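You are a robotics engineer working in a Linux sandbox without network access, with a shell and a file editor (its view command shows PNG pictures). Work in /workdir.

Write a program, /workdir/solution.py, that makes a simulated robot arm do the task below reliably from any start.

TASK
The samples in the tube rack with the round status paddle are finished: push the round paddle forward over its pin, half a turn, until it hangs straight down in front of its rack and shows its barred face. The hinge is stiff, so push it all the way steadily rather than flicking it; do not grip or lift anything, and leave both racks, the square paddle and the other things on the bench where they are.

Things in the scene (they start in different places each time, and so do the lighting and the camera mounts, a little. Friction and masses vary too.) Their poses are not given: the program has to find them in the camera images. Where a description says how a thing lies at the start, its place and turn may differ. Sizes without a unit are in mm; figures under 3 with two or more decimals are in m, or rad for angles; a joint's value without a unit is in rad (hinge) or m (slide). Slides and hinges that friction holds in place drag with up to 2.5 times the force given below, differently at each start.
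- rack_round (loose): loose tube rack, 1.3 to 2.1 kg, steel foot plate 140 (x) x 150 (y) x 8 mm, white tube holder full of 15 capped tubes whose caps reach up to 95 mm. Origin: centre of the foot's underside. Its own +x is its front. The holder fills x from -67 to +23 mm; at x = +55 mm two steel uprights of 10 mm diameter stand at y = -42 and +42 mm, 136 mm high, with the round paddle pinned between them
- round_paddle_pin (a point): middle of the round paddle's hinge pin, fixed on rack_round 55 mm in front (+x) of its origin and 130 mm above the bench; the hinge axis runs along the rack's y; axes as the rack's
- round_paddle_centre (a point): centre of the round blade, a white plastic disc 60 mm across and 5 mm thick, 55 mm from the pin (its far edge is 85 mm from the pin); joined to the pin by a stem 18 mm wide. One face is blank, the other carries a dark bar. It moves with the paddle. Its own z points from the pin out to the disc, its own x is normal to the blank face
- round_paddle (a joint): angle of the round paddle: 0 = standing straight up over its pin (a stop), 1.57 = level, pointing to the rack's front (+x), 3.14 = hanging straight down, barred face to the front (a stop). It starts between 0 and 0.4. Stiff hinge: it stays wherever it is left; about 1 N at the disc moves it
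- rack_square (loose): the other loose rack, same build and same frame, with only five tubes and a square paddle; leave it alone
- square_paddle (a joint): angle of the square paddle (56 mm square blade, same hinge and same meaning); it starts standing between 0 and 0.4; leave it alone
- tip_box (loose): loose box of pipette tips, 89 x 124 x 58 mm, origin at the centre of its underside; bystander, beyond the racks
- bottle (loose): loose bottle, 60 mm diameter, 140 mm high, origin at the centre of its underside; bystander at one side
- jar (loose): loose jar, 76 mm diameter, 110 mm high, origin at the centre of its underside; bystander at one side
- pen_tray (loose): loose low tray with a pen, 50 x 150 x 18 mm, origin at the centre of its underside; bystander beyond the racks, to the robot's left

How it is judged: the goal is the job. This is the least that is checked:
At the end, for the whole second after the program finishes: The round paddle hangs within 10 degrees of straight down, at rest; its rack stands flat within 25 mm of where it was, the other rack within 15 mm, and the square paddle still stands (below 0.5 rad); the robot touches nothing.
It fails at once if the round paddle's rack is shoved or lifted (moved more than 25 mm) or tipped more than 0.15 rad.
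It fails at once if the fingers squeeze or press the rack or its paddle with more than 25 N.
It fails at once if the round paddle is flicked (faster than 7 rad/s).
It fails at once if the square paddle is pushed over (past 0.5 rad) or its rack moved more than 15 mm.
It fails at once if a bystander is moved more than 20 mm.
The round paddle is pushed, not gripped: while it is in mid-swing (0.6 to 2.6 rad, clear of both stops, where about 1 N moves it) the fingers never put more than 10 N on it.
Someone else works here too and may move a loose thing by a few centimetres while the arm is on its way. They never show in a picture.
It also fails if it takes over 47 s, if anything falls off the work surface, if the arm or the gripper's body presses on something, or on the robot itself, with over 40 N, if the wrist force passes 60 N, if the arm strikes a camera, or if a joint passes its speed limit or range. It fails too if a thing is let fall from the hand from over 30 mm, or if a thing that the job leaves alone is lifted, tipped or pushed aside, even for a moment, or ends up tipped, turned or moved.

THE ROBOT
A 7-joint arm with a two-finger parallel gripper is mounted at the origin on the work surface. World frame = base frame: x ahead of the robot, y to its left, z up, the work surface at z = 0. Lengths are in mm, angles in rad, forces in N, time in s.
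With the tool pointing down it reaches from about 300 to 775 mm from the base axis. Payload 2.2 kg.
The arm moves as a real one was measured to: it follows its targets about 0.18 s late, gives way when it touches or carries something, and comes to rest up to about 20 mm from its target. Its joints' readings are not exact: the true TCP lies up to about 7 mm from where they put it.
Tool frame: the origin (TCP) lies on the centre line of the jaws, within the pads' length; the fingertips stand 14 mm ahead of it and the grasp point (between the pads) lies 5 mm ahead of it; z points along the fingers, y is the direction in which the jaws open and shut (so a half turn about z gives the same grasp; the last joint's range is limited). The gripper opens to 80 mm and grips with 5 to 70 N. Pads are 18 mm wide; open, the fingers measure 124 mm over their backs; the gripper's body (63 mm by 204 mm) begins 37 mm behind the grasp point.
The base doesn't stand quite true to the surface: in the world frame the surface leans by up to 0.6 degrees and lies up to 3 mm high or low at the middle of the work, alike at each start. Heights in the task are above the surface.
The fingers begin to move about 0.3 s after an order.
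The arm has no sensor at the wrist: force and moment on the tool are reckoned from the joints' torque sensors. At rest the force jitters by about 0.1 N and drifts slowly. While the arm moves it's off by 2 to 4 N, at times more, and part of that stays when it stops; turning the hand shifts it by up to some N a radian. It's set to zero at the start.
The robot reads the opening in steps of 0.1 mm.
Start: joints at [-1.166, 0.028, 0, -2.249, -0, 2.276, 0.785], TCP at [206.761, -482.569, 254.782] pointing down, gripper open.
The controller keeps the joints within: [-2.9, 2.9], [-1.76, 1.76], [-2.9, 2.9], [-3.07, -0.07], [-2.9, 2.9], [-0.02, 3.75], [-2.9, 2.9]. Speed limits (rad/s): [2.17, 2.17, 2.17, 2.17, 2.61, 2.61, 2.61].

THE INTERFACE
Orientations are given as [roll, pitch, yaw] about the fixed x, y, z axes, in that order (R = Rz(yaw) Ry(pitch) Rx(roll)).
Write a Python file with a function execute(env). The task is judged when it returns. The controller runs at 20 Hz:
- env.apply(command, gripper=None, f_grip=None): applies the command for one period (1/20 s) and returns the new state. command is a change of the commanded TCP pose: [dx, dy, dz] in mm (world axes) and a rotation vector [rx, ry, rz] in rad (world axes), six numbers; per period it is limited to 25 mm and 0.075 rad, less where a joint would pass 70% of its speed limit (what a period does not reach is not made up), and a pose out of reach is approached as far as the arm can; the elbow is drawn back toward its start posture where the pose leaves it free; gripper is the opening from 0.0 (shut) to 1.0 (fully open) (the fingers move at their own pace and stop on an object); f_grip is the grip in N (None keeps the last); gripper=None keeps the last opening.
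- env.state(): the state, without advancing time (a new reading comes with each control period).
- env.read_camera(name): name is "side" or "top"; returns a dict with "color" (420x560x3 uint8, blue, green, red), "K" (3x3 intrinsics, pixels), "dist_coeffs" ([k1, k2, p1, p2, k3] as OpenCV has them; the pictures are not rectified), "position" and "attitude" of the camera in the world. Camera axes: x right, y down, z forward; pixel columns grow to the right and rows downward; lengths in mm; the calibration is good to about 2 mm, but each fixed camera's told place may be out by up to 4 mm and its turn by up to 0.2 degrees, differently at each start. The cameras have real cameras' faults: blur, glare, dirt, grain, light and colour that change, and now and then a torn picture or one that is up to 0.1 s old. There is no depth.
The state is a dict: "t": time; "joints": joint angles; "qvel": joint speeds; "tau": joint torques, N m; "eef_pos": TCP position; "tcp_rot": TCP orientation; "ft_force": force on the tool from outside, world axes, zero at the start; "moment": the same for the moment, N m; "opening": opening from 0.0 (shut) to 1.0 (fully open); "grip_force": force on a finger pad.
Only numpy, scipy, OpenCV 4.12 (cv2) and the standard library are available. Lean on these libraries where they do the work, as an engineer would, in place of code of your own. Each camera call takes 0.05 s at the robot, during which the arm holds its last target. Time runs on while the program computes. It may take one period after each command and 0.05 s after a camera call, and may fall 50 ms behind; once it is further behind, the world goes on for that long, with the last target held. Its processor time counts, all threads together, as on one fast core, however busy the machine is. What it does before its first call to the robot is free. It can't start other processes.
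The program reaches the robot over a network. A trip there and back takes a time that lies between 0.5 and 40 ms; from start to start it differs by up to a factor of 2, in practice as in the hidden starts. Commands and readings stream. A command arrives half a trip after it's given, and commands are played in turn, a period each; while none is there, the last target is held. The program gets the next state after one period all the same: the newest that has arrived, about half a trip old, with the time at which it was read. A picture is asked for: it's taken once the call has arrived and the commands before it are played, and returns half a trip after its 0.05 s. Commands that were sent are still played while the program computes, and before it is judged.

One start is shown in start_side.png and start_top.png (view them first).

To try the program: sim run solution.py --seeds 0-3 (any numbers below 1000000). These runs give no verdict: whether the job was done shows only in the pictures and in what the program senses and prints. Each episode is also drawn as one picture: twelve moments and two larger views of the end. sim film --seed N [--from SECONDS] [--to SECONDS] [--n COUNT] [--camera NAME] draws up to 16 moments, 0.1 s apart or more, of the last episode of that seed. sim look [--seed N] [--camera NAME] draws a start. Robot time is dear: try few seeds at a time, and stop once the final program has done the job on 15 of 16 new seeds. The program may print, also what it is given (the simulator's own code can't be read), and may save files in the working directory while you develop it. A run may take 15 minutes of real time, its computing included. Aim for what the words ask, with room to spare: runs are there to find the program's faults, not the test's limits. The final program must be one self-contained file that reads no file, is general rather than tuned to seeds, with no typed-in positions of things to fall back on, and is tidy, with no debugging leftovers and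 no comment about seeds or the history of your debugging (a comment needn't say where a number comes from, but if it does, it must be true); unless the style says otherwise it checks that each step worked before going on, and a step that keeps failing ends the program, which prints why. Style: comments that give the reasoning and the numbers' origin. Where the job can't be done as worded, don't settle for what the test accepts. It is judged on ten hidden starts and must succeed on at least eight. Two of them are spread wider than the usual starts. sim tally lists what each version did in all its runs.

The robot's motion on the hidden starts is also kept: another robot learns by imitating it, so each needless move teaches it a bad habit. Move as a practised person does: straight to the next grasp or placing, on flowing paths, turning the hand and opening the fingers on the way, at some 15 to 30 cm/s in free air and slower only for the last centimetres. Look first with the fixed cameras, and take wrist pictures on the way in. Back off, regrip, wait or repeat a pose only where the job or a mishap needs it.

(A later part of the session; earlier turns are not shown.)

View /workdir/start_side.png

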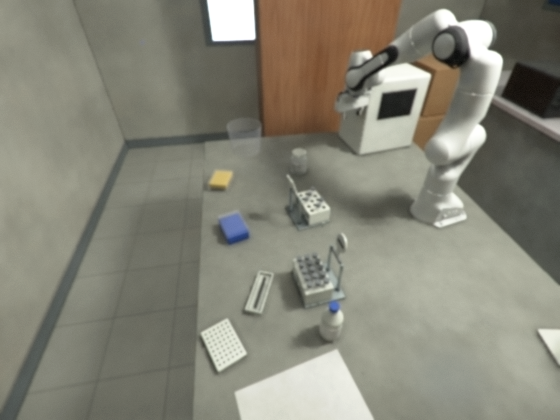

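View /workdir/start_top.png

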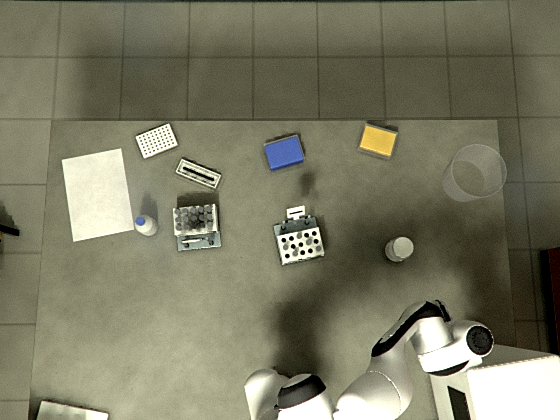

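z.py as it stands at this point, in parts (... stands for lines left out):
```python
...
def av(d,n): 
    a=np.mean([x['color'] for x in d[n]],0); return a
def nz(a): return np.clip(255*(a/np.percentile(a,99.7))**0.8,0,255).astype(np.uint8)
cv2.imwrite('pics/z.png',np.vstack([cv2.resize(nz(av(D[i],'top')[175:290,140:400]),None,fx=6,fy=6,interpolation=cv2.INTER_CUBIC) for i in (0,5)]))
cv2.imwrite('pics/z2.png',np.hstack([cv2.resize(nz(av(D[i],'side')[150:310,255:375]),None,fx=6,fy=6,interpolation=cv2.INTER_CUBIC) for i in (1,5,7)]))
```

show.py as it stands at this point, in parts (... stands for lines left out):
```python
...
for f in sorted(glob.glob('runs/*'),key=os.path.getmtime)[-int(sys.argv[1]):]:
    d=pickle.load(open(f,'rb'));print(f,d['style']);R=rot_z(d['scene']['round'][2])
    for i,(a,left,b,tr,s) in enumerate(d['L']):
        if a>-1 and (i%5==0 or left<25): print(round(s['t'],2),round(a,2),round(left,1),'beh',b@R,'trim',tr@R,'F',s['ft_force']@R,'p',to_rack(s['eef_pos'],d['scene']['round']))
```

```bash
cd /workdir; sed -i 's/for rad in (33,34,35,36,37): .*/for h in (55,60,80):\n  for rad in (31,31.5,32,32.5,33,33.5): m=[meas(v,d["s"]["joints"],h,rad) for v,d in zip(V,D)];print(h,rad,np.mean([a[1] for a in m]).round(3),np.mean([a[0] for a in m],0))/; s/80,35)/60,33)/' cap.py; python3 cap.py
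python3 - <<'E'
import pickle,glob,cv2,numpy as np
r=[]
for f in glob.glob('runs/*'):
    d=pickle.load(open(f,'rb'));row=[]
    for c,n in enumerate(('top','side')):
        a=d['views'][n].mean(2);b=np.mean([x['color'] for x in d['end'][1][c]],(0,3))
        if n=='top': b=cv2.undistort(b,d['end'][1][c][0]['K'],d['end'][1][c][0]['dist_coeffs'])
        row.append(np.uint8(np.clip(np.dstack([a/a.mean(),b/b.mean(),b/b.mean()])*100,0,255))[100:400])
    r.append(np.hstack(row))
cv2.imwrite('pics/z.png',np.vstack(r))
E
```

View /workdir/pics/z.png

```text
55 31 0.897 [-2.8  -3.92]
55 31.5 0.931 [-2.7  -3.73]
55 32 0.947 [-2.65 -3.45]
55 32.5 0.951 [-2.6  -3.23]
55 33 0.94 [-2.55 -3.08]
55 33.5 0.909 [-2.62 -3.1 ]
60 31 0.908 [-2.35 -2.05]
60 31.5 0.937 [-2.35 -1.88]
60 32 0.949 [-2.38 -1.55]
60 32.5 0.949 [-2.25 -1.35]
60 33 0.934 [-2.3  -1.25]
60 33.5 0.898 [-2.35 -1.25]
80 31 0.945 [-1.05  5.38]
80 31.5 0.956 [-0.97  5.67]
80 32 0.956 [-1.    6.05]
80 32.5 0.941 [-0.97  6.05]
80 33 0.905 [-1.05  6.08]
80 33.5 0.842 [-1.05  6.  ]
0 [-4.5  6.5] 0.94 [-0.5  15.96]
1 [0.5 0. ] 0.96 [5.43 4.45]
2 [-7.5 -1. ] 0.87 [-6.71 -0.3 ]
3 [ 3.  -2.5] 0.96 [ 0.7  -0.89]
4 [-2. -6.] 0.96 [4.73 1.8 ]
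5 [-4.  -0.5] 0.96 [0.  5.1]
6 [-2.5 -5. ] 0.93 [2.16 1.22]
7 [-2.5 -4.5] 0.94 [1.34 4.63]
8 [-2.5 -4. ] 0.92 [5.44 9.17]
9 [ 3.  -0.5] 0.95 [6.22 3.36]
10 [-1.5  0.5] 0.94 [ 3.32 10.55]
11 [-5. -3.] 0.82 [-5.32  9.32]
12 [ 0.  -1.5] 0.93 [10.03  9.74]
13 [-3.5 -1. ] 0.94 [ 0.96 -1.44]
14 [-4.5 -1. ] 0.97 [-1.14  9.86]
15 [-4. -7.] 0.95 [-0.59  6.71]
16 [-3.  -0.5] 0.95 [3.8  5.95]
17 [-6.5  3. ] 0.95 [-4.67 13.18]
18 [2. 2.] 0.91 [ 0.98 10.39]
19 [-1.  1.] 0.92 [3.84 4.22]
[-2.3  -1.25] [2.83 3.1 ] [1.5  6.15] [4.01 4.69] [2.91 4.07] [2.98 4.22] [0.69 0.52]
```

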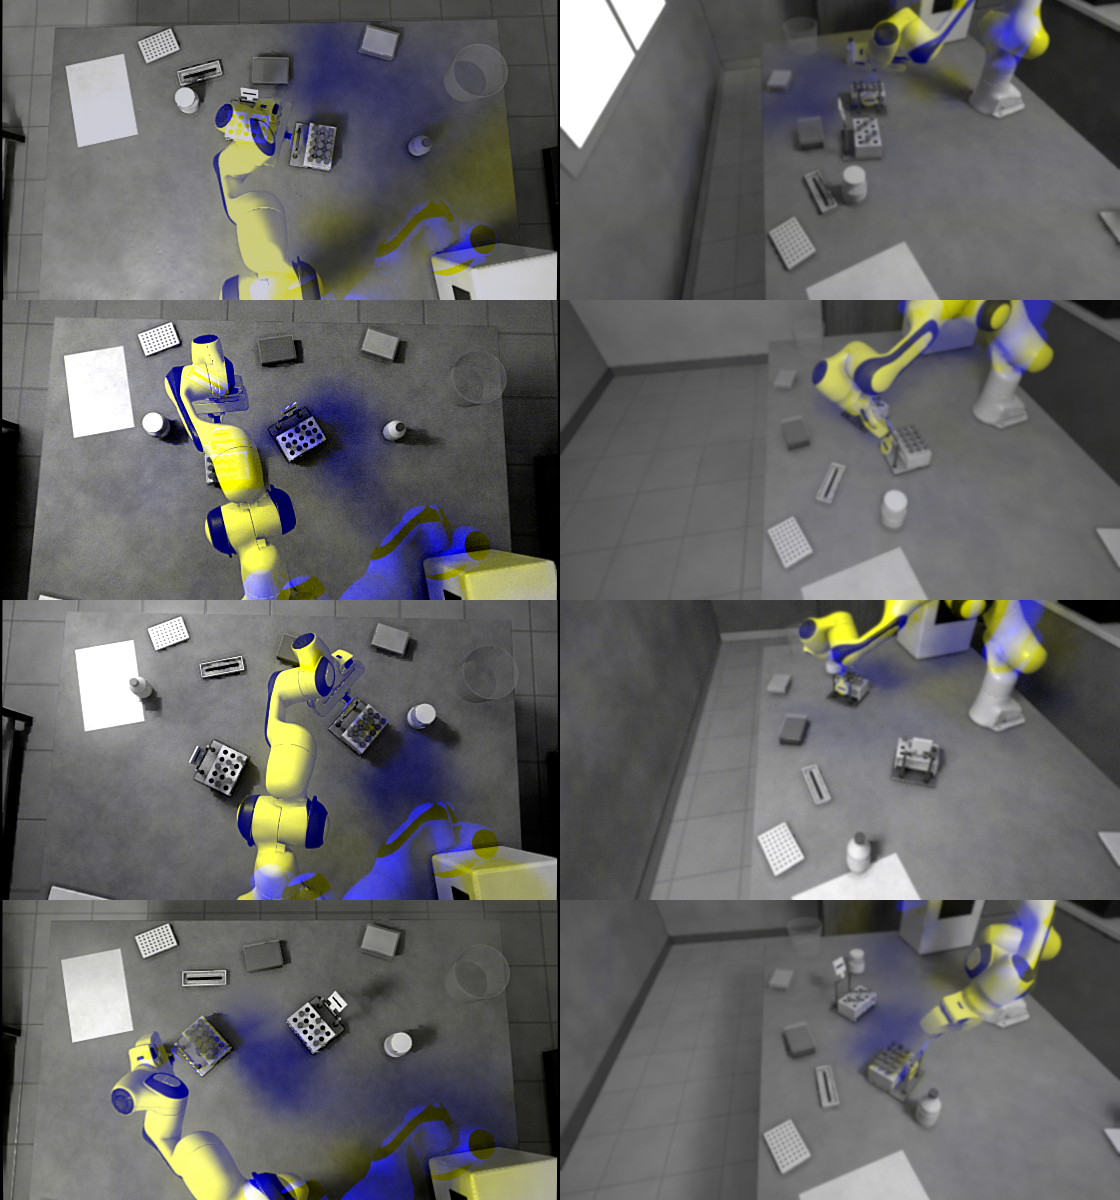

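```bash
cd /workdir; python3 - <<'E'
s=open('p1.py').read()
# arm mask
a=s.index("        origins, _, tcp, r = kinematics(joints)");b=s.index("# ---------------------------------------------------------------- drawing")
s=s[:a]+'''        origins, axes, tcp, r = kinematics(joints)
        mask = np.ones_like(self.grey)
        for part in (FINGERS, BODY, WRIST):
            self.fill(mask, box(*(part + [[-10], [10]]).T.ravel()) @ r.T + tcp, 0)
        shoulder, elbow, wrist, hub = origins[[1, 3, 4, 6]]
        bulge = wrist - 75 * axes[5]        # the forearm meets the wrist from one side
        for a, b, radius in ((shoulder, elbow, 95), (elbow, wrist, 80), (elbow, bulge, 70),
                             (wrist, hub, 65)):
            depth = min((a - self.position) @ self.R[:, 2], (b - self.position) @ self.R[:, 2])
            a, b = self.project(np.array([a, b])).astype(int).tolist()
            cv2.line(mask, a, b, 0, int(2 * radius * self.K[0, 0] / depth))
        return mask


def top_camera_error(view, joints):
    """How far this camera misplaces things on the bench, told by the dark cap on the wrist.

    The joints say where the cap is.  Its radius (32 mm) and its place on the wrist were set
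    so that the error averages zero over trial starts, where it scattered by 3 mm.
    """
    origins, axes, _, r = kinematics(joints)
    centre = origins[6] - 63 * axes[6] + (-2.2, 0, 0)
    shifts = np.mgrid[-12:12.1:0.5, -12:12.1:0.5, 0:1].reshape(3, -1).T

    def shade(radius):
        points = centre + ring(0, 0, 0, radius, 40) @ r.T + shifts[:, None]
        return cv2.remap(view.grey, view.project(points).astype(np.float32), None, cv2.INTER_LINEAR)

    edge = shade(34.2) - shade(30.2)        # bright outside the rim, dark inside
    scores = np.tanh(2 * edge / (np.percentile(np.abs(edge), 90) + 1)).mean(1)
    if scores.max() < 0.65:                 # clear sightings scored 0.8 and more
        return np.zeros(3)
    # An error of turn is a third larger at the bench than at the cap; one of place is the same.
    return 1.15 * shifts[scores.argmax()]


def has_moved(before, now, hull):
    """Whether what showed inside the hull in one picture has shifted in a later one."""
    window, area = before.window(hull, 1), before.window(hull, 20)
    outline = np.zeros_like(before.grey)
    before.fill(outline, hull, 1)
    outline = crop(outline * before.clear, window)
    template, detail = crop(before.detail, window) * outline, crop(now.detail, area)
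    # Normalised correlation, over those pixels only that the arm hides in neither picture.
    product = cv2.matchTemplate(detail, template, cv2.TM_CCORR)
    old = cv2.matchTemplate(crop(now.clear, area), template ** 2, cv2.TM_CCORR)
    new = cv2.matchTemplate(detail ** 2, outline, cv2.TM_CCORR)
    in_sight = old > 0.4 * np.sum(template ** 2)
    scores = in_sight * product / np.sqrt(np.abs(old * new) + 1)
    x, y = window[:2] - area[:2]
    _, best, _, place = cv2.minMaxLoc(scores)
    shift = np.hypot(place[0] - x, place[1] - y)
    DEBUG.append(("moved", now.name, bool(in_sight[y, x]), round(float(scores[y, x]), 2), round(best, 2), round(shift, 1)))
    if not in_sight[y, x]:
        return False
    return scores[y, x] < 0.4 or (shift > 1.5 and best > scores[y, x] + 0.08)


'''+s[b:]
a=s.index("    pose, side_pose = (fits[name]");b=s.index("# ---------------------------------------------------------------- jar and")
s=s[:a]+'''    # The top camera alone gives the final pose: the side one tells distance poorly.
    pose, score = fit_rack(top, kind, fits["top"][merits.argmax()], 3)
    DEBUG.append((kind, round(score, 2)))
    return pose if score > 0.33 else None   # in trials true fits scored about 0.5 or more


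def paddle_seen_at(views, rack):
    """The paddle's angle, if the pictures show that it is not hanging down; otherwise None."""
    angles = np.array([0.1, 0.4, 0.8, 1.2, 1.6, 2.0, 2.3, 2.55, 2.7, 2.85, 3.05, np.pi])
    merits = 0
    for view in views.values():
        pose = np.r_[rack[:3], 3.0]
        if view.name == "side":     # it has its own calibration error
            pose = match_rack(view, view.detail, "round", pose, 3)[1]
        pose, score = fit_rack(view, "round", pose, 3)
        DEBUG.append((view.name, round(score, 2), (to_rack(np.r_[pose[:2], 0], rack)).round(1), round(pose[2] - rack[2], 2)))
        if score > 0.2:
            merits = merits + compare(view, "round", [np.r_[pose[:3], a] for a in angles])
    merits = merits + np.zeros_like(angles)
    DEBUG.append((merits - merits[-2:].max()).round(2))
    return angles[merits.argmax()] if merits.max() > merits[-2:].max() + 0.12 else None


'''+s[b:]
s=s.replace('''def __init__(self, name, shots, joints):''','''def __init__(self, name, shots, joints, error=0.0):''').replace('''np.array(shot["position"])''','''np.array(shot["position"]) - error''')
s=s.replace("seeds, reach = [near + (0, 0, turn, 0)","seeds, reach = [near + (0, 0, turn, 0)").replace("seeds","trials").replace("for s in trials","for s in trials")
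open('p1.py','w').write(s)

s=open('p2.py').read()
s=s.replace("to_world(RACK_EDGES + 6 * UP, rack), (BODY,))","to_world(RACK_EDGES + 6 * UP, rack), (FINGERS, BODY))")
s=s.replace('''    outward = np.c_[np.sin(angles), zero, np.cos(angles)]
    push = np.c_[np.cos(angles), zero, -np.sin(angles)]
''','''    swing = np.clip(angles, 0, np.pi)       # past either stop the stroke runs straight on
    outward = np.c_[np.sin(swing), zero, np.cos(swing)]
    push = np.c_[np.cos(swing), zero, -np.sin(swing)]
''').replace('''    contact = PIN + (0, side, 0) + radius[:, None] * outward - 2.5 * push
''','''    contact = (PIN + (0, side, 0) + radius[:, None] * outward
               + (radius * (angles - swing) - 2.5)[:, None] * push)
''')
s=s.replace("[0.30, 0, 0, 58, 0.72","[0.42, 0, 0, 58, 0.72").replace("most_lean / 2, most_lean","0.6 * most_lean, most_lean")
s=s.replace("[-0.3, -0.5, -0.7, 42, 0.2, -0.5, -0.7, 30, -8]","[-0.3, -0.3, -0.4, 42, 0.2, -0.3, -0.4, 30, -8]").replace("[0.7, 0.5, 0.7, 66, 1.0, 0.5, 0.7, 64, 8]","[0.6, 0.3, 0.4, 66, 1.0, 0.3, 0.4, 64, 8]")
s=s.replace("SKEW = np.array([0, 0.2, 0.3, 0, 0.1, 0.3, 0.4, 0, 0])","SKEW = np.array([0, 0.15, 0.2, 0, 0.1, 0.2, 0.3, 0, 0])")
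open('p2.py','w').write(s)

s=open('p3.py').read()
a=s.index("def predict_joints");b=s.index("def suit_to_joints")
s=s[:a]+'''def twist_between(tcp, rot, new_tcp, new_rot):
    """The move from one pose to another, in metres and radians."""
    return np.r_[(new_tcp - tcp) / 1000, cv2.Rodrigues(new_rot @ rot.T)[0].ravel()]


def jacobian_at(origins, axes, tcp):
    return np.vstack([np.cross(axes, tcp - origins).T / 1000, axes.T])


def joint_step(q, jacobian, twist):
    """How the controller shares one period's move among the joints.

    Logged motions matched a least-squares inverse that draws joint 3 back to zero by 4.5 %
    a period.
    """
    inverse = np.linalg.solve(jacobian @ jacobian.T + 1e-5 * np.eye(6), jacobian).T
    pull = -0.045 * q[2] * np.eye(7)[2]
    return pull + inverse @ (twist - jacobian @ pull)


def predict_joints(q, path):
    """The joints along a path; None if it goes out of reach."""
    track = [q]
    for tcp, rot in zip(path.tcp[1:], path.rot[1:]):
        origins, axes, now, now_rot = kinematics(q)
        if np.linalg.norm(tcp - now) > 45:
            return None
        q = q + joint_step(q, jacobian_at(origins, axes, now), twist_between(now, now_rot, tcp, rot))
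        track.append(q)
    return np.array(track)


'''+s[b:]
s=s.replace("CREEP_BEFORE, CREEP_BEYOND = 14.0, 18.0","CREEP_BEFORE, CREEP_BEYOND = 10.0, 28.0").replace("# Sight and joints together may misplace the stop by about 12 mm either way.","# The stroke creeps from a little before the expected stop.  Its targets go well beyond, since\n# the arm gives way (0.6 N/mm when touching the bench); the push itself ends much sooner.")
s=s.replace('''        for rot in hands:''','''        for rot in hands:''')
s+='''

def way_out(rack, tcp, rot):
    """Off the paddle's face and straight up, which leads away from all neighbours."""
    out = rot_z(rack[2])[:, 0]
    way = curve([tcp, tcp + 14 * out + 3 * UP, tcp + 18 * out + 35 * UP, tcp + 20 * out + 130 * UP])
    return Path(way, np.array([rot] * len(way)), FREE_SPEED, np.zeros(len(way)))


def way_back(tcp, rot, goal, goal_rot):
    """Up to cruising height and across to a pose from which the bench can be seen."""
    above = np.r_[tcp[:2], max(tcp[2], CRUISE_Z + 15) + 1]
    way = curve([tcp, above, above + 0.25 * np.r_[(goal - tcp)[:2], 0], goal])
    return Path(way, turning(way, rot, goal_rot), FREE_SPEED, np.zeros(len(way)))
'''
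open('p3.py','w').write(s)
E
cat > p4.py <<'E'


# ---------------------------------------------------------------- driving the arm

class Arm:
    """Streams poses to the controller, making up for the joints' friction and sag."""

    # Rounded from a fit to logged strokes: a moving joint trails its target by a fixed angle
    # (dry friction) and by a delay, which is longer for the shoulder and the elbow.
    FRICTION = np.array([13, 9, 7, 8, 14, 12, 20]) / 1000
    LAG = 0.21
    EXTRA_LAG = np.array([0.015, 0.05, 0.025, 0.055, 0, 0, 0])

    def __init__(self, env):
        self.env, self.state = env, env.state()
        self.tcp = np.array(self.state["eef_pos"])
        self.rot = Rotation.from_euler("xyz", self.state["tcp_rot"]).as_matrix()
        self.sent = self.tcp, self.rot
        self.trim, self.lead, self.direction = np.zeros(3), np.zeros(6), np.zeros(7)
        self.targets = deque([np.r_[self.state["t"], self.tcp]], maxlen=12)
        self.forces = deque([self.state["ft_force"]], maxlen=20)
        self.top_error = 0.0

    def behind(self):
        """How far the hand is from where the targets should have brought it by now."""
        times, *axes = np.transpose(self.targets)
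        due = [np.interp(self.state["t"] - self.LAG, times, axis) for axis in axes]
        return np.array(due) - self.state["eef_pos"]

    def step(self, tcp, rot, yielding=np.zeros(3)):
        """Aim at a pose for one period.  No error is trimmed along the yielding direction."""
        q = np.array(self.state["joints"])
        jacobian = jacobian_at(*kinematics(q)[:3])
        dq = joint_step(q, jacobian, twist_between(self.tcp, self.rot, tcp, rot))
        # Friction changes sides within a few mrad of a joint's turning back.
        self.direction += (np.sign(dq) - self.direction) * (1 - np.exp(-np.abs(dq) / 0.002))
        lead = jacobian @ (self.FRICTION * self.direction + self.EXTRA_LAG * dq / PERIOD)
        self.lead += 0.5 * (lead - self.lead)
        # Trim slowly because of the lag, and less at speed, where the error is mostly inertia.
        error, speed = self.behind(), np.linalg.norm(tcp - self.tcp) / PERIOD
        error -= yielding * (error @ yielding)
        self.trim = np.clip(self.trim + 1.8 * PERIOD * error / (1 + (speed / 150) ** 2), -25, 25)
        aim = tcp + self.trim + 1000 * self.lead[:3], cv2.Rodrigues(self.lead[3:])[0] @ rot
        move = twist_between(*self.sent, *aim) * (1000, 1000, 1000, 1, 1, 1)
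        # The controller drops what exceeds its limits, so the excess is kept for the next period.
        move /= max(1, np.linalg.norm(move[:3]) / 24, np.linalg.norm(move[3:]) / 0.072)
        # The fingers shut on the way, to make one stiff pusher; they grip nothing.
        self.state = self.env.apply(move, gripper=0.0, f_grip=10)
        self.sent = self.sent[0] + move[:3], cv2.Rodrigues(move[3:])[0] @ self.sent[1]
        self.tcp, self.rot = tcp, rot
        self.targets.append(np.r_[self.state["t"], tcp])
        self.forces.append(self.state["ft_force"])

    def bumped(self):
        """The force's zero wanders by several N, so it is judged against the last second."""
        forces = np.array(self.forces)
        return np.linalg.norm(forces[-2:].mean(0) - np.median(forces, 0)) > 10

    def follow(self, path):
        """Go along a path through free air and let the arm arrive."""
        suit_to_joints(path, np.array(self.state["joints"]))
        for tcp, rot in zip(path.tcp[1:], path.rot[1:]):
            self.step(tcp, rot)
        for _ in range(3):
            self.step(self.tcp, self.rot)

    def look(self, name, count=1):
        shots = [self.env.read_camera(name) for _ in range(count)]
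        self.state = self.env.state()
        self.targets.append(np.r_[self.state["t"], self.tcp])
        return View(name, shots, self.state["joints"], self.top_error if name == "top" else 0.0)


# ---------------------------------------------------------------- the job

def survey(arm, earlier):
    """Find everything tall on the bench; after the first time, near where it was."""
    for _ in range(3):
        views = {name: arm.look(name, 3) for name in ("top", "side")}
        if not earlier:
            error = top_camera_error(views["top"], arm.state["joints"])
            views["top"].position -= error
            arm.top_error = arm.top_error + error
            DEBUG.append(("cam", error))
        # The half-empty rack is the more striking, so it is found first and then blanked out.
        square = find_rack(views, "square", near=earlier.get("square"))
        if square is None:
            square = earlier.get("square")      # the arm may be hiding it
        rack = find_rack(views, "round", other=square, near=earlier.get("round"))
        if rack is not None and square is not None:
            scene = {"round": rack, "square": square}
            for name in ("bottle", "jar"):
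                found = find_vessel(views, name, scene.values())
                if found is not None or name in earlier:
                    scene[name] = earlier[name] if found is None else found
            return scene, views
    raise Failure("the two racks could not be made out in the pictures")


def something_moved(arm, scene, views, path):
    """Look again at the rack, and at whatever stands within 90 mm of the stroke."""
    stroke = np.flatnonzero(path.angle > 0)[::6]
    hulls = [to_world(RACK_HULL, scene["round"])]
    for name, pose in scene.items():
        if name != "round" and clearance(path.tcp[stroke], path.rot[stroke],
                                         neighbours({name: pose}), (BODY, WRIST)).min() < 90:
            hulls.append(to_world(HULLS[name], pose))

    def seen_by(camera):
        view = arm.look(camera)
        return any([has_moved(views[camera], view, hull) for hull in hulls])

    # By now the hand hides the rack from above.  A second picture rules out a torn first one.
    cameras = ("side", "top") if len(hulls) > 1 else ("side",)
    return any(seen_by(camera) and seen_by(camera) for camera in cameras)


def push(arm, scene, views, path, overrun):
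    """Fly in and push.  Returns "moved", "bumped", "felt" (the stop) or "overran" (it)."""
    inward = -rot_z(scene["round"][2])[:, 0]
    stop = np.array([np.interp(np.pi, path.angle, axis) for axis in path.tcp.T])
    # The last look comes as late as the fingertips are still above any paddle.
    last_look = np.flatnonzero(path.tcp[:, 2] > 250)[-1]
    gaps, forces = [], []
    for i in range(1, len(path.tcp)):
        closing = path.angle[i] > 2 and (stop - path.tcp[i]) @ inward < CREEP_BEFORE
        arm.step(path.tcp[i], path.rot[i], inward * closing)
        if i == last_look and something_moved(arm, scene, views, path):
            return "moved"
        if arm.bumped():
            for j in range(i, max(i - 6, 0), -1):
                arm.step(path.tcp[j], path.rot[j])
            return "bumped"
        gaps.append((stop - arm.state["eef_pos"]) @ inward)
        forces.append(-np.array(arm.state["ft_force"]) @ inward)
        LOG.append((path.angle[i], gaps[-1], arm.behind(), arm.trim, arm.state))
        if closing and gaps[-1] < 8:
            # A light rack slides at a few N more than the hinge needs, and the force reading
            # is noisy by 1 N.  So a small rise counts if the hand has stalled too.  A stall
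            # alone does not: the joints also stick for a moment when they turn back.
            rise = np.mean(forces[-3:]) - np.median(forces[-15:-5])
            stalled = (gaps[-4] - gaps[-1]) / (3 * PERIOD) < 0.35 * CREEP_SPEED
            if rise > (2.0 if stalled else 3.5):
                return "felt"
            if gaps[-1] < -overrun:
                break
    return "overran"


def lookout(path, joints, view, rack):
    """The last pose on the way in at which the arm still left the rack's surroundings in view."""
    window = view.window(to_world(RACK_HULL, rack), 18)
    track = predict_joints(joints, path)
    for i in np.flatnonzero(path.angle <= -1)[::-2]:
        if crop(view.clear_of_arm(track[i]), window).min() > 0:
            return path.tcp[i], path.rot[i]
    return None


def do_job(arm):
    scene, failed = {}, 0
    home = arm.tcp, arm.rot
    while True:
        scene, views = survey(arm, scene)
        joints = np.array(arm.state["joints"])
        path, _ = plan(scene, arm.tcp, arm.rot, joints)
        DEBUG.append(("scene", scene, _))
        # Sight and joints place the stop to within about 7 mm; a second push may go further.
        outcome = push(arm, scene, views, path, overrun=7 + 5 * failed)
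        DEBUG.append(("outcome", outcome, arm.state["t"], LOG[-1][1]))
        if outcome == "moved":
            print("Something was moved; looking again.")
        else:
            if outcome != "bumped":
                # Starting from where the hand is takes the load off the paddle at once.
                arm.follow(way_out(scene["round"], np.array(arm.state["eef_pos"]), arm.rot))
                after = {name: arm.look(name, 3) for name in ("side", "top")}
                angle = paddle_seen_at(after, scene["round"])
                if angle is None:
                    print("The paddle is down" + (", against its stop." if outcome == "felt" else
                                                  " as far as the pictures tell; no stop was felt."))
                    return
                scene["round"][3] = angle
            trouble = "the hand met something" if outcome == "bumped" else "the paddle is not down"
            failed += 1
            if failed == 3:
                raise Failure(f"after three pushes {trouble}")
            print(f"Trying again, as {trouble}.")
        if arm.state["t"] > 31:     # another round takes up to about 15 of the 47 s
            raise Failure("no time is left for another try")
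        view_pose = lookout(path, joints, views["top"], scene["round"]) or home
        arm.follow(way_back(arm.tcp, arm.rot, *view_pose))


def execute(env):
    try:
        do_job(Arm(env))
    except Failure as failure:
        print(f"Giving up: {failure}.")
E
python3 - <<'E'
s=open('p1.py').read()
s=s.replace("from functools","from collections import deque\nfrom functools")
s=s.replace('''VESSELS = {"jar": (38, 110, 34), "bottle": (30, 140, 14)}
''','''VESSELS = {"jar": (38, 110, 34), "bottle": (30, 140, 14)}
HULLS = {"square": RACK_HULL,
         **{name: cylinder(0, 0, v[0] + 6, 0, v[1]) for name, v in VESSELS.items()}}
''').replace("DEBUG = []","DEBUG = []\nLOG = []")
open('p1.py','w').write(s)
E
cat > hook.py <<'E'

_execute = execute
def execute(env):
    import pickle, time
    np.set_printoptions(suppress=True, linewidth=220, precision=2, legacy='1.25')
    pics = []
    class W:
        state = staticmethod(env.state); apply = staticmethod(env.apply)
        def read_camera(self, n):
            c = env.read_camera(n); pics.append((n, env.state(), c)); return c
    try: _execute(W())
    finally:
        for d in DEBUG:
            if isinstance(d, tuple) and d[0] == 'scene': print('round', d[1]['round'], 'style', d[2], list(d[1]))
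            elif isinstance(d, tuple) and d[0] in ('joints', 'way', 'jar', 'bottle', 'square'): pass
            elif isinstance(d, tuple) and not isinstance(d[0], str): print(' room', d[2])
            else: print(d)
        sc = [d for d in DEBUG if isinstance(d, tuple) and d[0] == 'scene']
        ro = sc[0][1]['round'] if sc else (0, time.time())
        pickle.dump(dict(scene=sc[-1][1] if sc else 0, style=sc[-1][2] if sc else 0, L=LOG, pics=pics, D=DEBUG), open("runs/r_%d_%d.pkl" % (ro[0], ro[1]), "wb"))
E
mv runs runs0; mkdir runs; export OMP_NUM_THREADS=1 OPENBLAS_NUM_THREADS=1; python3 t5.py | cut -c1-170 | egrep 'FAIL|^(0|1|7|8|14|17|19) '; cat p1.py p2.py p3.py p4.py hook.py > dev.py;  sim run dev.py --seeds 0-3; sed -i 's/i%5==0 or left<25/i%6==0 or (a>2 and left<14)/' show.py; python3 show.py 4
```

```text
0 [ 497.53 -106.5     1.4 ] 3.1 [ 0.2  -0.03 -0.09 56.53  0.6  -0.11 -0.08 36.05  0.35] [ 7.13 29.47] 0.2 [ 0.  63.8] [[0.64, 0.34]] 7.8 3.1
1 [496.93 254.54   2.32] 13.1 [-0.18 -0.15 -0.27 50.    0.33 -0.25 -0.39 30.23  2.44] [ 6.7  25.45] 0.32 [ 0.  62.8] [[0.43, 0.86], [0.43, 0.5]] 9.15 4.15
7 [ 551.25 -113.93    1.3 ] 10.3 [-0.02 -0.   -0.   48.86  0.25 -0.   -0.   30.31  0.  ] [ 4.38 27.63] 0.24 [ 0.   66.82] [[0.7, 0.26]] 7.65 3.1
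8 [428.8  115.38   5.62] 16.0 [-0.13 -0.13 -0.22 44.95  0.24 -0.06 -0.25 30.41  5.03] [ 4.24 25.3 ] 0.25 [ 0.   37.34] [[0.32, 0.46]] 7.45 3.0
14 [ 612.63 -107.51    3.24] 4.0 [ 0.27  0.   -0.   58.    0.45  0.   -0.   30.22  0.  ] [  6.89 152.38] 0.3 [ 0.35 31.41] [None, None, None, None, [0.52, 0.28]] 7.55 2.8
17 [556.83 159.24   4.72] 0.0 [ 0.42  0.    0.   58.    0.72  0.    0.   56.    0.  ] [11.05 38.76] 0.04 [ 0.35 25.24] [[0.5, 0.28]] 8.75 3.8
19 [557.67 -84.2    3.55] 0.0 [ 0.42  0.    0.   58.    0.72  0.    0.   56.    0.  ] [ 11.05 131.16] 0.06 [ 0.35 29.79] [[0.47, 0.7], [0.47, 0.5]] 8.0 2.75
seed 0: ran (12.89 s, 0.87 s of it while the program computed)
  peaks (forces smoothed over 0.04 s; joint_speed as a share of its limit): {'wrist_N': 6.78, 'joint_speed': 0.5}
  printed:
    The paddle is down as far as the pictures tell; no stop was felt.
    ('cam', array([3.45, 0.57, 0.  ]))
    [[1.3, 0.77], [1.46, 0.17]]
    [[0.62, 0.36], [0.72, 0.44]]
    ('round', 0.5)
     room [  6.65  25.96  52.09 214.53]
    round [495.36 253.29   2.32   0.15] style [-0.19 -0.13 -0.28 50.49  0.32 -0.18 -0.4  30.02  2.1 ] ['round', 'square', 'bottle', 'jar']
    ('moved', 'side', True, 0.99, 0.99, 0.0)
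    ('moved', 'side', True, 0.99, 0.99, 0.0)
    ('moved', 'top', True, 0.98, 0.98, 0.0)
    ('moved', 'top', True, 0.99, 0.99, 0.0)
    ('outcome', 'overran', 9.8, -7.470088572897683)
    ('side', 0.53, array([-7.4,  3.4, -3. ]), -0.04)
    ('top', 0.46, array([-7. , -0.3, -3. ]), -0.0)
    [-0.23 -0.24 -0.25 -0.26 -0.26 -0.25 -0.26 -0.29 -0.26 -0.22 -0.13  0.  ]
seed 1: ran (11.11 s, 0.7 s of it while the program computed)
  peaks (forces smoothed over 0.04 s; joint_speed as a share of its limit): {'wrist_N': 4.07, 'joint_speed': 0.31}
  printed:
    The paddle is down as far as the pictures tell; no stop was felt.
    ('cam', array([-2.3 ,  8.62,  0.  ]))
    [[0.87, 1.99], [0.43, 1.39]]
    [[0.87, 0.6], [0.76, 0.44]]
    ('round', 0.59)
     room [  7.14  29.46  38.99 225.32]
    round [ 496.49 -114.19    1.4     0.28] style [ 0.19 -0.04 -0.09 56.52  0.6  -0.11 -0.07 36.22  0.42] ['round', 'square', 'bottle', 'jar']
    ('moved', 'side', True, 0.98, 0.98, 0.0)
    ('moved', 'side', True, 0.99, 0.99, 0.0)
    ('moved', 'top', False, 0.0, 0.61, 2.0)
    ('moved', 'top', True, 1.0, 1.0, 0.0)
    ('outcome', 'overran', 8.075, -7.667123497296126)
    ('side', 0.59, array([-6.2, -0.2, -3. ]), 0.02)
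    ('top', 0.62, array([-5. ,  0.8, -3. ]), 0.0)
    [-0.07 -0.07 -0.08 -0.2  -0.23 -0.21 -0.17 -0.15 -0.17 -0.17 -0.    0.  ]
seed 2: ran (11.15 s, 0.54 s of it while the program computed)
  peaks (forces smoothed over 0.04 s; joint_speed as a share of its limit): {'wrist_N': 4.19, 'joint_speed': 0.28}
  printed:
    The paddle is down, against its stop.
    ('cam', array([ 6.32, -1.72,  0.  ]))
    [[1.64, 1.01], [1.12, 0.3]]
    [[0.53, 0.77], [0.52, 1.47]]
    ('round', 0.55)
     room [11.05 77.61 23.88 87.27]
    round [441.54 165.55   0.11   0.27] style [ 0.42  0.    0.   58.    0.72  0.    0.   56.    0.  ] ['round', 'square', 'bottle', 'jar']
    ('moved', 'side', True, 0.99, 0.99, 0.0)
    ('moved', 'side', True, 0.99, 0.99, 0.0)
    ('moved', 'side', True, 1.0, 1.0, 0.0)
    ('moved', 'top', True, 0.97, 0.97, 0.0)
    ('moved', 'top', True, 0.99, 0.99, 0.0)
    ('moved', 'top', True, 0.99, 0.99, 0.0)
    ('outcome', 'felt', 8.1333, 1.3820567031100834)
    ('side', 0.83, array([ 9.2,  1.9, -3. ]), 0.03)
    ('top', -0.0, array([ 0.,  0., -3.]), 0.0)
    [-0.05 -0.05 -0.05 -0.05 -0.04 -0.02 -0.05 -0.01 -0.05 -0.14 -0.05  0.  ]
seed 3: ran (10.57 s, 0.57 s of it while the program computed)
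  peaks (forces smoothed over 0.04 s; joint_speed as a share of its limit): {'wrist_N': 4.0, 'joint_speed': 0.27}
  printed:
    The paddle is down, against its stop.
    ('cam', array([ 0.  , -6.32,  0.  ]))
    [[1.41, 0.8], [0.89, 0.38]]
    [[0.85, 0.56], [0.94, 0.36]]
    ('round', 0.6)
     room [ 11.05 181.24  23.88  92.77]
    round [ 554.28 -249.42    0.88    0.23] style [ 0.42  0.    0.   58.    0.72  0.    0.   56.    0.  ] ['round', 'square', 'bottle', 'jar']
    ('moved', 'side', True, 0.97, 0.97, 0.0)
    ('outcome', 'felt', 7.5167, -5.422675580468449)
    ('side', 0.74, array([-7.9, -0. , -3. ]), -0.02)
    ('top', 0.61, array([-1.6,  0.7, -3. ]), 0.0)
    [-0.41 -0.41 -0.4  -0.41 -0.51 -0.59 -0.69 -0.68 -0.62 -0.46  0.   -0.04]
seed 0 drawn, picture: /workdir/pics/film_30_0.png
seed 1 drawn, picture: /workdir/pics/film_30_1.png
seed 2 drawn, picture: /workdir/pics/film_30_2.png
seed 3 drawn, picture: /workdir/pics/film_30_3.png
4 run
runs/r_554_-249.pkl [ 0.4  0.   0.  58.   0.7  0.   0.  56.   0. ]
3.67 -0.22 -64.9 beh [ 1.4 -5.5  4.3] trim [-14.5  -1.3   3.9] F [-4.2  1.7 -3.6] p [  8.6   5.5 201.4]
3.97 0.2 -43.3 beh [ 8.  -2.3  0.9] trim [-12.4  -2.8   5.2] F [-0.9  2.1 -2.4] p [ 30.2   2.3 203.1]
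4.27 0.61 -16.4 beh [ 6.3 -2.7 -1.3] trim [-9.1 -3.8  5. ] F [-3.2  0.1 -2.5] p [ 57.1   2.7 203.4]
4.57 1.03 8.9 beh [ 3.8 -2.1 -0.5] trim [-7.  -4.8  4.5] F [-2.7  1.  -1.1] p [ 82.4   2.1 191.5]
4.87 1.46 27.0 beh [ 2.2 -1.6  2.3] trim [-5.8 -5.6  4.8] F [-1.6  0.4 -0.7] p [100.5   1.6 169.5]
5.17 1.88 33.7 beh [ 2.9 -1.1  4.1] trim [-4.8 -6.1  6.1] F [-1.1  1.3 -3.3] p [107.2   1.1 143.6]
5.47 2.26 34.2 beh [ 4.4 -0.2  2.1] trim [-3.3 -6.5  7.6] F [-2.9  0.7  0.1] p [107.7   0.2 120.2]
5.77 2.65 34.2 beh [ 2.4 -0.6  0. ] trim [-1.7 -6.6  7.9] F [-2.3 -0.1 -0.1] p [107.7   0.6  97.5]
6.07 2.9 17.2 beh [4.4 1.1 2.9] trim [-0.8 -6.9  8.6] F [-0.9  0.9 -1.8] p [90.7 -1.1 81.2]
6.12 2.93 13.7 beh [5.7 2.7 1.8] trim [-0.5 -6.8  8.9] F [-0.7  3.1 -2.5] p [87.2 -2.7 81.2]
6.17 2.95 11.2 beh [6.1 4.4 0.2] trim [ 0.  -6.5  9. ] F [-1.4  1.1  0.5] p [84.7 -4.4 81.9]
6.22 2.97 9.7 beh [ 5.7  6.  -1.1] trim [ 0.  -6.1  9.1] F [-2.4  1.6 -1.4] p [83.2 -6.  82.6]
6.27 2.98 8.8 beh [ 4.8  7.1 -2.1] trim [ 0.  -5.6  9. ] F [-1.2  1.  -0.8] p [82.3 -7.1 83. ]
6.32 3.0 8.4 beh [ 3.8  7.9 -2.8] trim [ 0.  -5.   8.8] F [-0.5  0.7 -1.1] p [81.9 -7.9 83.3]
6.37 3.01 8.3 beh [ 2.7  8.5 -3.4] trim [ 0.  -4.3  8.5] F [-0.9  1.8 -1.4] p [81.8 -8.5 83.5]
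6.42 3.03 8.1 beh [ 1.8  9.  -3.8] trim [ 0.  -3.5  8.2] F [-1.   1.7 -0.8] p [81.6 -9.  83.7]
6.47 3.05 7.9 beh [ 1.1  9.4 -4.1] trim [ 0.  -2.7  7.9] F [-0.4  1.6 -0.5] p [81.4 -9.4 83.8]
6.52 3.06 7.6 beh [ 0.5  9.6 -4.2] trim [ 0.  -1.9  7.5] F [-0.7  2.1 -0.4] p [81.1 -9.6 83.7]
6.57 3.08 7.2 beh [ 0.1  9.6 -4.1] trim [ 0.  -1.1  7.2] F [-0.6  2.7  0.6] p [80.7 -9.6 83.5]
6.62 3.1 6.5 beh [-0.2  9.4 -4. ] trim [ 0.  -0.2  6.8] F [0.3 1.4 1.5] p [80.  -9.4 83.2]
6.67 3.11 5.8 beh [-0.3  9.3 -3.9] trim [0.  0.6 6.4] F [-0.6  1.2  1.6] p [79.3 -9.3 83. ]
6.72 3.13 4.9 beh [-0.4  9.1 -3.8] trim [0.  1.5 6.1] F [-0.4  1.1  0.6] p [78.4 -9.1 82.8]
6.77 3.14 4.1 beh [-0.4  9.  -3.7] trim [0.  2.3 5.8] F [-0.9  0.2  0.4] p [77.6 -9.  82.5]
6.82 3.16 3.1 beh [-0.4  8.8 -3.5] trim [0.  3.1 5.4] F [-1.9  0.7 -0.6] p [76.6 -8.8 82.3]
6.87 3.18 2.2 beh [-0.3  8.6 -3.3] trim [0.  3.9 5.1] F [-2.3  0.9 -1.3] p [75.7 -8.6 82. ]
6.92 3.19 1.2 beh [-0.2  8.2 -3.1] trim [0.  4.6 4.8] F [-1.6  1.2 -1.3] p [74.7 -8.2 81.7]
6.97 3.21 0.2 beh [-0.1  7.6 -2.8] trim [0.  5.3 4.6] F [-2.2  1.4 -1.7] p [73.7 -7.6 81.4]
7.02 3.22 -0.7 beh [-0.1  7.  -2.4] trim [0.  6.  4.3] F [-3.  -0.  -0.3] p [72.8 -7.  81. ]
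7.07 3.24 -1.6 beh [-0.1  6.3 -2. ] trim [0.  6.6 4.1] F [-2.6 -0.8 -0.3] p [71.9 -6.3 80.6]
7.12 3.26 -2.5 beh [-0.1  5.6 -1.6] trim [0.  7.2 3.9] F [-3.  -1.5 -1.5] p [71.  -5.6 80.2]
7.17 3.27 -3.4 beh [-0.1  4.9 -1.3] trim [0.  7.7 3.8] F [-2.  -0.9 -1.3] p [70.1 -4.9 79.9]
7.22 3.29 -4.2 beh [-0.2  4.2 -1. ] trim [0.  8.1 3.7] F [-0.1 -1.2 -1.8] p [69.3 -4.2 79.6]
7.27 3.3 -4.8 beh [-0.5  3.8 -0.8] trim [0.  8.5 3.6] F [-0.3 -2.2 -0.6] p [68.7 -3.8 79.4]
7.32 3.32 -4.8 beh [-1.4  3.8 -0.9] trim [0.  8.8 3.5] F [-0.5 -1.3 -2. ] p [68.7 -3.8 79.5]
7.37 3.34 -4.8 beh [-2.3  3.6 -1. ] trim [0.  9.2 3.4] F [-0.4 -1.9 -2. ] p [68.7 -3.6 79.6]
7.42 3.35 -4.9 beh [-3.1  3.6 -1. ] trim [0.  9.5 3.3] F [-0.  -1.6 -2. ] p [68.6 -3.6 79.6]
7.47 3.37 -5.1 beh [-3.8  3.4 -1. ] trim [0.  9.8 3.2] F [-0.1 -1.2 -2.4] p [68.4 -3.4 79.6]
7.52 3.38 -5.4 beh [-4.4  3.1 -1. ] trim [ 0.  10.1  3.2] F [ 0.3 -1.4 -2.7] p [68.1 -3.1 79.6]
runs/r_441_165.pkl [ 0.4  0.   0.  58.   0.7  0.   0.  56.   0. ]
4.03 -0.9 -87.2 beh [ 6.  -0.1 -1.3] trim [-2.8 -8.7  1.4] F [ 0.8  0.1 -1.3] p [-13.7  -2.9 212.3]
4.33 0.01 -48.9 beh [ 1.5  6.6 -1.5] trim [-1.1 -7.4  0.4] F [ 2.8  0.2 -0.3] p [ 24.6  -6.6 205.5]
4.63 0.41 -23.6 beh [1.6 3.9 0.4] trim [-0.6 -4.9  0.5] F [0.2 0.9 0.3] p [ 49.9  -3.9 203.5]
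4.93 0.83 1.2 beh [ 1.2  1.7 -1.4] trim [-0.1 -3.8  0.1] F [-2.   1.3  1.3] p [ 74.7  -1.7 198.8]
5.23 1.25 21.0 beh [1.3 1.2 0.8] trim [ 0.4 -3.2 -0.2] F [-0.9  0.5  1.9] p [ 94.5  -1.2 181.1]
5.53 1.68 32.8 beh [1.5 0.6 4.1] trim [ 1.  -2.9  0.7] F [0.2 1.1 0.5] p [106.3  -0.6 155.6]
5.83 2.08 34.0 beh [3.3 0.5 5.4] trim [ 1.9 -2.6  2.8] F [-0.9  0.5  1.1] p [107.5  -0.5 129.1]
6.13 2.47 36.9 beh [ 2.8 -0.2  0.6] trim [ 3.1 -2.5  4.2] F [ 0.1 -0.4  1.3] p [110.4   0.2 108.7]
6.43 2.8 25.2 beh [ 3.8 -0.6  4.1] trim [ 4.5 -2.7  4.7] F [-0.1  0.7  0.3] p [98.7  0.6 84.7]
6.73 2.97 20.5 beh [-5.3 -2.8  2.1] trim [ 5.4 -3.4  7.2] F [ 1.3  0.8 -2.1] p [94.   2.8 79.4]
7.03 3.06 18.3 beh [-10.3  -3.   -2. ] trim [ 5.4 -5.1  7.1] F [ 1.2  1.3 -0.7] p [91.8  3.  81.6]
7.33 3.16 13.4 beh [-10.7  -2.6  -1.6] trim [ 5.4 -6.6  6.1] F [ 0.1  3.  -2.1] p [86.9  2.6 80.3]
7.38 3.18 12.5 beh [-10.7  -2.5  -1.4] trim [ 5.4 -6.8  5.9] F [ 1.5  3.8 -1.6] p [86.   2.5 80.1]
7.43 3.19 11.6 beh [-10.6  -2.4  -1.3] trim [ 5.4 -7.   5.8] F [ 1.7  3.1 -0.9] p [85.1  2.4 79.9]
7.48 3.21 10.7 beh [-10.6  -2.2  -1.2] trim [ 5.4 -7.2  5.7] F [ 0.1  3.4 -2.2] p [84.2  2.2 79.8]
7.53 3.22 9.8 beh [-10.6  -2.1  -1.1] trim [ 5.4 -7.4  5.6] F [ 0.9  1.7 -1.7] p [83.3  2.1 79.6]
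7.58 3.24 8.9 beh [-10.6  -1.8  -1. ] trim [ 5.4 -7.6  5.5] F [ 0.5  2.2 -1.1] p [82.4  1.8 79.6]
7.63 3.26 8.0 beh [-10.6  -1.6  -0.9] trim [ 5.4 -7.8  5.4] F [ 0.2  2.  -1.7] p [81.5  1.6 79.5]
7.68 3.27 7.1 beh [-10.7  -1.4  -0.8] trim [ 5.4 -7.9  5.3] F [ 0.6  1.2 -2.2] p [80.6  1.4 79.4]
7.73 3.29 6.2 beh [-10.7  -1.1  -0.7] trim [ 5.4 -8.1  5.2] F [ 1.4  1.9 -2.4] p [79.7  1.1 79.3]
7.78 3.3 5.4 beh [-10.7  -0.9  -0.7] trim [ 5.4 -8.2  5.2] F [ 0.7  2.9 -2.3] p [78.9  0.9 79.3]
7.83 3.32 4.5 beh [-10.7  -0.7  -0.6] trim [ 5.4 -8.2  5.1] F [ 1.5  2.2 -1.7] p [78.   0.7 79.2]
7.88 3.34 3.6 beh [-10.7  -0.6  -0.6] trim [ 5.4 -8.3  5.1] F [ 0.8  1.7 -2.3] p [77.1  0.6 79.2]
7.93 3.35 2.7 beh [-10.7  -0.5  -0.5] trim [ 5.4 -8.3  5. ] F [ 1.3  1.  -1.4] p [76.2  0.5 79.1]
7.98 3.37 1.8 beh [-10.7  -0.4  -0.5] trim [ 5.4 -8.4  5. ] F [ 1.9  0.7 -0.6] p [75.3  0.4 79. ]
8.03 3.38 1.5 beh [-11.3  -0.4  -0.4] trim [ 5.4 -8.4  4.9] F [ 3.9  1.5 -0.9] p [75.   0.4 79. ]
8.08 3.4 1.5 beh [-12.2  -0.5  -0.5] trim [ 5.4 -8.5  4.9] F [ 3.7  2.5 -0. ] p [75.   0.5 79.1]
8.13 3.42 1.4 beh [-13.   -0.4  -0.6] trim [ 5.4 -8.5  4.8] F [ 3.7  2.4 -0.2] p [74.9  0.4 79.2]
runs/r_496_-114.pkl [ 0.2 -0.  -0.1 56.5  0.6 -0.1 -0.1 36.2  0.4]
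4.22 -0.97 -78.7 beh [ -6.7 -10.3   2.7] trim [-10.7   4.8   3.4] F [ 9.   2.2 -0.2] p [ -5.6   8.5 210.1]
4.53 -0.0 -48.3 beh [ 0.4 -9.9  7.1] trim [-12.3   0.3   5.9] F [ 8.3  3.8 -1.9] p [ 24.8   6.2 196.9]
4.83 0.42 -29.5 beh [ 7.  -3.5  0.9] trim [-10.7  -2.4   7.7] F [8.3 2.8 1.8] p [ 43.6  -0.1 202.9]
5.12 0.84 -4.3 beh [ 6.  -5.  -1.1] trim [-8.  -4.1  7.6] F [8.2 1.1 3.2] p [ 68.8   1.8 197.6]
5.42 1.27 16.9 beh [ 3.8 -4.5 -1.3] trim [-5.8 -6.1  7. ] F [7.4 2.9 2.1] p [ 90.    2.3 181.3]
5.72 1.68 30.1 beh [ 1.5 -3.2  0.6] trim [-4.7 -7.8  6.8] F [8.9 1.9 2.2] p [103.2   2.4 156.6]
6.03 2.07 37.7 beh [ 3.8  0.9 -2.3] trim [-3.7 -8.6  6.9] F [7.2 2.7 1. ] p [110.8  -1.3 136.3]
6.33 2.47 36.0 beh [ 0.1  2.6 -3. ] trim [-2.2 -7.6  5.3] F [12.3  3.2 -0.8] p [109.1  -2.9 116.7]
6.62 2.79 26.4 beh [-6.7  2.1  0.8] trim [-3.9 -6.4  4.7] F [12.   1.7 -0.9] p [ 99.5  -1.6 105.1]
6.88 2.93 13.0 beh [-1.9  2.9  3.3] trim [-4.5 -5.4  5.4] F [12.8  3.  -4. ] p [86.1 -0.9 99.3]
6.92 2.96 9.1 beh [1.  3.2 3.7] trim [-4.5 -5.1  5.7] F [13.3  1.  -4.8] p [82.2 -1.  98.6]
6.97 2.98 5.8 beh [3.4 3.5 3.8] trim [-4.5 -4.9  6.1] F [13.3  1.5 -3.9] p [78.9 -1.  98. ]
7.03 3.01 3.5 beh [4.8 3.7 3.9] trim [-4.5 -4.5  6.4] F [11.4  1.6 -4.5] p [76.6 -1.1 97.7]
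7.08 3.03 2.1 beh [5.4 3.9 3.8] trim [-4.5 -4.2  6.7] F [10.3  2.9 -5.5] p [75.2 -1.1 97.5]
7.12 3.06 1.4 beh [5.2 4.  3.7] trim [-4.5 -3.9  7.1] F [10.3  3.8 -4. ] p [74.5 -1.1 97.3]
7.17 3.08 1.1 beh [4.7 4.2 3.6] trim [-4.5 -3.5  7.4] F [10.9  4.3 -4.2] p [74.3 -1.1 97.2]
7.22 3.11 1.2 beh [3.8 4.4 3.4] trim [-4.5 -3.1  7.7] F [10.4  4.2 -4. ] p [74.3 -1.1 97.2]
7.28 3.13 1.2 beh [2.9 4.5 3.2] trim [-4.5 -2.8  8. ] F [10.5  4.4 -3.9] p [74.3 -1.1 97.2]
7.33 3.16 1.2 beh [2.  4.7 3.1] trim [-4.5 -2.4  8.3] F [10.6  4.9 -3.7] p [74.3 -1.1 97.2]
7.38 3.18 1.1 beh [1.2 4.8 2.9] trim [-4.5 -1.9  8.6] F [10.6  4.6 -3.4] p [74.2 -1.1 97.2]
7.42 3.2 1.1 beh [0.4 4.9 2.8] trim [-4.5 -1.5  8.9] F [10.6  5.1 -4.1] p [74.2 -1.1 97.2]
7.47 3.23 0.9 beh [-0.3  5.   2.6] trim [-4.5 -1.1  9.1] F [11.2  5.4 -5.2] p [74.  -1.  97.3]
7.53 3.25 0.6 beh [-0.9  5.   2.4] trim [-4.5 -0.6  9.3] F [11.4  5.5 -4.1] p [73.7 -1.  97.4]
7.58 3.28 0.1 beh [-1.3  5.   2.2] trim [-4.5 -0.2  9.5] F [11.8  4.6 -3.9] p [73.2 -0.9 97.7]
7.62 3.3 -0.5 beh [-1.6  5.   1.9] trim [-4.5  0.3  9.7] F [12.1  3.1 -5.6] p [72.6 -0.9 98. ]
7.67 3.33 -1.3 beh [-1.7  4.9  1.5] trim [-4.5  0.7  9.9] F [12.1  2.2 -5. ] p [71.8 -0.8 98.3]
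7.72 3.35 -2.1 beh [-1.8  4.8  1.1] trim [-4.5  1.1 10. ] F [12.3  1.6 -4.2] p [71.  -0.7 98.7]
7.78 3.38 -3.0 beh [-1.8  4.7  0.8] trim [-4.5  1.6 10.1] F [13.6  1.6 -4. ] p [70.1 -0.6 99.1]
7.83 3.4 -3.6 beh [-2.1  4.4  0.6] trim [-4.5  2.  10.2] F [12.6  2.4 -4.2] p [69.5 -0.3 99.3]
7.88 3.43 -4.3 beh [-2.3  4.1  0.4] trim [-4.5  2.4 10.2] F [12.5  1.5 -5.2] p [68.8  0.  99.4]
7.92 3.45 -5.1 beh [-2.4  3.7  0.3] trim [-4.5  2.7 10.3] F [11.4  2.7 -5.3] p [68.   0.4 99.6]
7.97 3.48 -5.9 beh [-2.5  3.3  0.2] trim [-4.5  3.1 10.3] F [11.4  0.5 -4.3] p [67.2  0.8 99.7]
8.03 3.5 -6.8 beh [-2.5  2.9  0.1] trim [-4.5  3.3 10.3] F [11.6  1.  -4.8] p [66.3  1.2 99.8]
8.07 3.53 -7.7 beh [-2.5  2.5 -0. ] trim [-4.5  3.6 10.3] F [13.5  2.4 -3.9] p [65.4  1.6 99.8]
runs/r_495_253.pkl [-0.2 -0.1 -0.3 50.5  0.3 -0.2 -0.4 30.   2.1]
5.6 -0.22 -66.7 beh [ 0.8 -8.7  6.2] trim [-8.2  6.3  3. ] F [-5.5  9.8 -1.2] p [  6.9   5.2 199.6]
5.9 0.21 -38.5 beh [ 0.7 -0.7  1.6] trim [-7.7  4.2  4.6] F [-7.8 12.1 -0.6] p [ 35.1  -3.  202.4]
6.2 0.65 -12.4 beh [-0.5  1.8  1.6] trim [-8.1  4.6  5.2] F [-10.    8.7  -0.4] p [ 61.2  -4.8 198.7]
6.5 1.09 3.6 beh [ 4.1 -1.4  0.4] trim [-7.3  5.2  5.4] F [-7.7  9.7  0.7] p [ 77.1  -0.7 185.4]
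6.8 1.47 18.5 beh [ 3.  -5.4  1.9] trim [-5.8  3.6  5.9] F [-7.  10.3 -1.7] p [ 92.1   4.  162.7]
7.1 1.86 33.3 beh [ 4.3 -6.5  2.3] trim [-3.9  0.8  7.1] F [-6.4  9.8  0.6] p [106.9   3.6 145.1]
7.4 2.15 32.4 beh [ 1.2 -2.7  0.1] trim [-2.5 -1.7  7.5] F [-5.8  9.  -0.7] p [106.    3.8 129.4]
7.7 2.38 30.3 beh [-3.8  0.7 -2.1] trim [-3.  -2.2  7.3] F [-3.6  8.3 -1.2] p [103.9   4.  122.4]
8.0 2.67 24.4 beh [-5.1 -0.6 -4.8] trim [-5.6 -2.   5.5] F [-2.2  9.9  1.2] p [ 98.    7.2 120.1]
8.3 2.89 18.2 beh [-7.   0.1 -1.8] trim [-6.5 -2.2  3.3] F [-1.1 10.6  1.2] p [ 91.8   6.5 113.6]
8.45 2.98 12.1 beh [-3.6  0.1  1.1] trim [-6.5 -2.2  3.1] F [-1.6  9.  -0.5] p [ 85.7   6.6 109.5]
8.5 3.01 10.5 beh [-2.9  0.2  1.7] trim [-6.5 -2.2  3.2] F [-2.3  8.2 -1.4] p [ 84.1   6.6 108.7]
8.55 3.03 9.3 beh [-2.5  0.2  2. ] trim [-6.5 -2.2  3.3] F [-1.2  8.7 -1.3] p [ 82.9   6.6 108.1]
8.6 3.06 8.5 beh [-2.6  0.3  2.1] trim [-6.5 -2.1  3.5] F [-2.7 10.  -2.1] p [ 82.1   6.5 107.6]
8.65 3.09 7.9 beh [-2.8  0.3  2.1] trim [-6.5 -2.1  3.7] F [-1.9 10.5 -1.4] p [ 81.5   6.5 107.4]
8.7 3.12 7.4 beh [-3.1  0.3  2.1] trim [-6.5 -2.1  3.9] F [-1.3 10.5 -1.6] p [ 80.9   6.5 107.2]
8.75 3.15 6.9 beh [-3.6  0.3  2.1] trim [-6.5 -2.1  4.1] F [-1.6  9.7 -2.4] p [ 80.5   6.5 107. ]
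8.8 3.18 6.4 beh [-3.9  0.3  2. ] trim [-6.5 -2.   4.3] F [-1.9  9.8 -2.4] p [ 80.    6.5 106.9]
8.85 3.21 5.9 beh [-4.3  0.3  1.9] trim [-6.5 -2.   4.4] F [-1.3  9.9 -1.9] p [ 79.5   6.5 106.9]
8.9 3.24 5.3 beh [-4.6  0.3  1.8] trim [-6.5 -2.   4.6] F [-1.4 10.3 -2.6] p [ 78.9   6.5 106.8]
8.95 3.27 4.7 beh [-4.9  0.3  1.8] trim [-6.5 -2.   4.8] F [-1.4 11.7 -2.1] p [ 78.3   6.5 106.9]
9.0 3.3 4.1 beh [-5.2  0.4  1.7] trim [-6.5 -1.9  4.9] F [-1.7 11.9 -1.7] p [ 77.7   6.5 106.9]
9.05 3.33 3.4 beh [-5.4  0.4  1.6] trim [-6.5 -1.9  5.1] F [-1.4 12.9 -3.3] p [ 77.    6.5 107. ]
9.1 3.36 2.6 beh [-5.5  0.4  1.5] trim [-6.5 -1.9  5.2] F [-1.5 12.4 -3.4] p [ 76.2   6.5 107.1]
9.15 3.39 1.8 beh [-5.6  0.4  1.5] trim [-6.5 -1.8  5.4] F [-1.2 11.1 -3. ] p [ 75.4   6.5 107.1]
9.2 3.42 1.0 beh [-5.7  0.4  1.4] trim [-6.5 -1.8  5.5] F [-2.2 11.5 -2.2] p [ 74.6   6.5 107.2]
9.25 3.45 0.1 beh [-5.7  0.4  1.3] trim [-6.5 -1.8  5.6] F [-1.6 11.6 -2. ] p [ 73.7   6.4 107.3]
9.3 3.48 -0.7 beh [-5.7  0.4  1.3] trim [-6.5 -1.7  5.7] F [-2.1 10.8 -2.1] p [ 72.8   6.4 107.3]
9.35 3.51 -1.6 beh [-5.7  0.4  1.2] trim [-6.5 -1.7  5.8] F [-2.6  9.3 -3.3] p [ 72.    6.4 107.4]
9.4 3.54 -2.5 beh [-5.7  0.4  1.2] trim [-6.5 -1.6  6. ] F [-1.8 10.5 -4.7] p [ 71.1   6.4 107.5]
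9.45 3.57 -3.2 beh [-5.9  0.5  1.1] trim [-6.5 -1.6  6.1] F [-0.6 11.4 -5.2] p [ 70.3   6.4 107.5]
9.5 3.6 -3.7 beh [-6.3  0.5  1. ] trim [-6.5 -1.6  6.2] F [-1.8 10.3 -6.1] p [ 69.8   6.3 107.6]
9.55 3.63 -4.2 beh [-6.7  0.6  1. ] trim [-6.5 -1.5  6.2] F [-1.6 11.2 -5.2] p [ 69.4   6.3 107.6]
9.6 3.66 -4.7 beh [-7.1  0.6  1. ] trim [-6.5 -1.5  6.3] F [-1.4 11.8 -5. ] p [ 68.9   6.2 107.7]
9.65 3.69 -5.3 beh [-7.4  0.6  0.9] trim [-6.5 -1.4  6.4] F [-1.8 12.4 -4.8] p [ 68.3   6.2 107.7]
9.7 3.72 -5.9 beh [-7.7  0.7  0.9] trim [-6.5 -1.3  6.5] F [-2.5 12.3 -5.2] p [ 67.6   6.2 107.7]
9.75 3.75 -6.7 beh [-7.9  0.7  0.8] trim [-6.5 -1.3  6.6] F [-2.5 12.2 -4.9] p [ 66.9   6.2 107.8]
9.8 3.78 -7.5 beh [-8.   0.7  0.8] trim [-6.5 -1.2  6.7] F [-2.5 11.5 -4.6] p [ 66.1   6.2 107.9]
```

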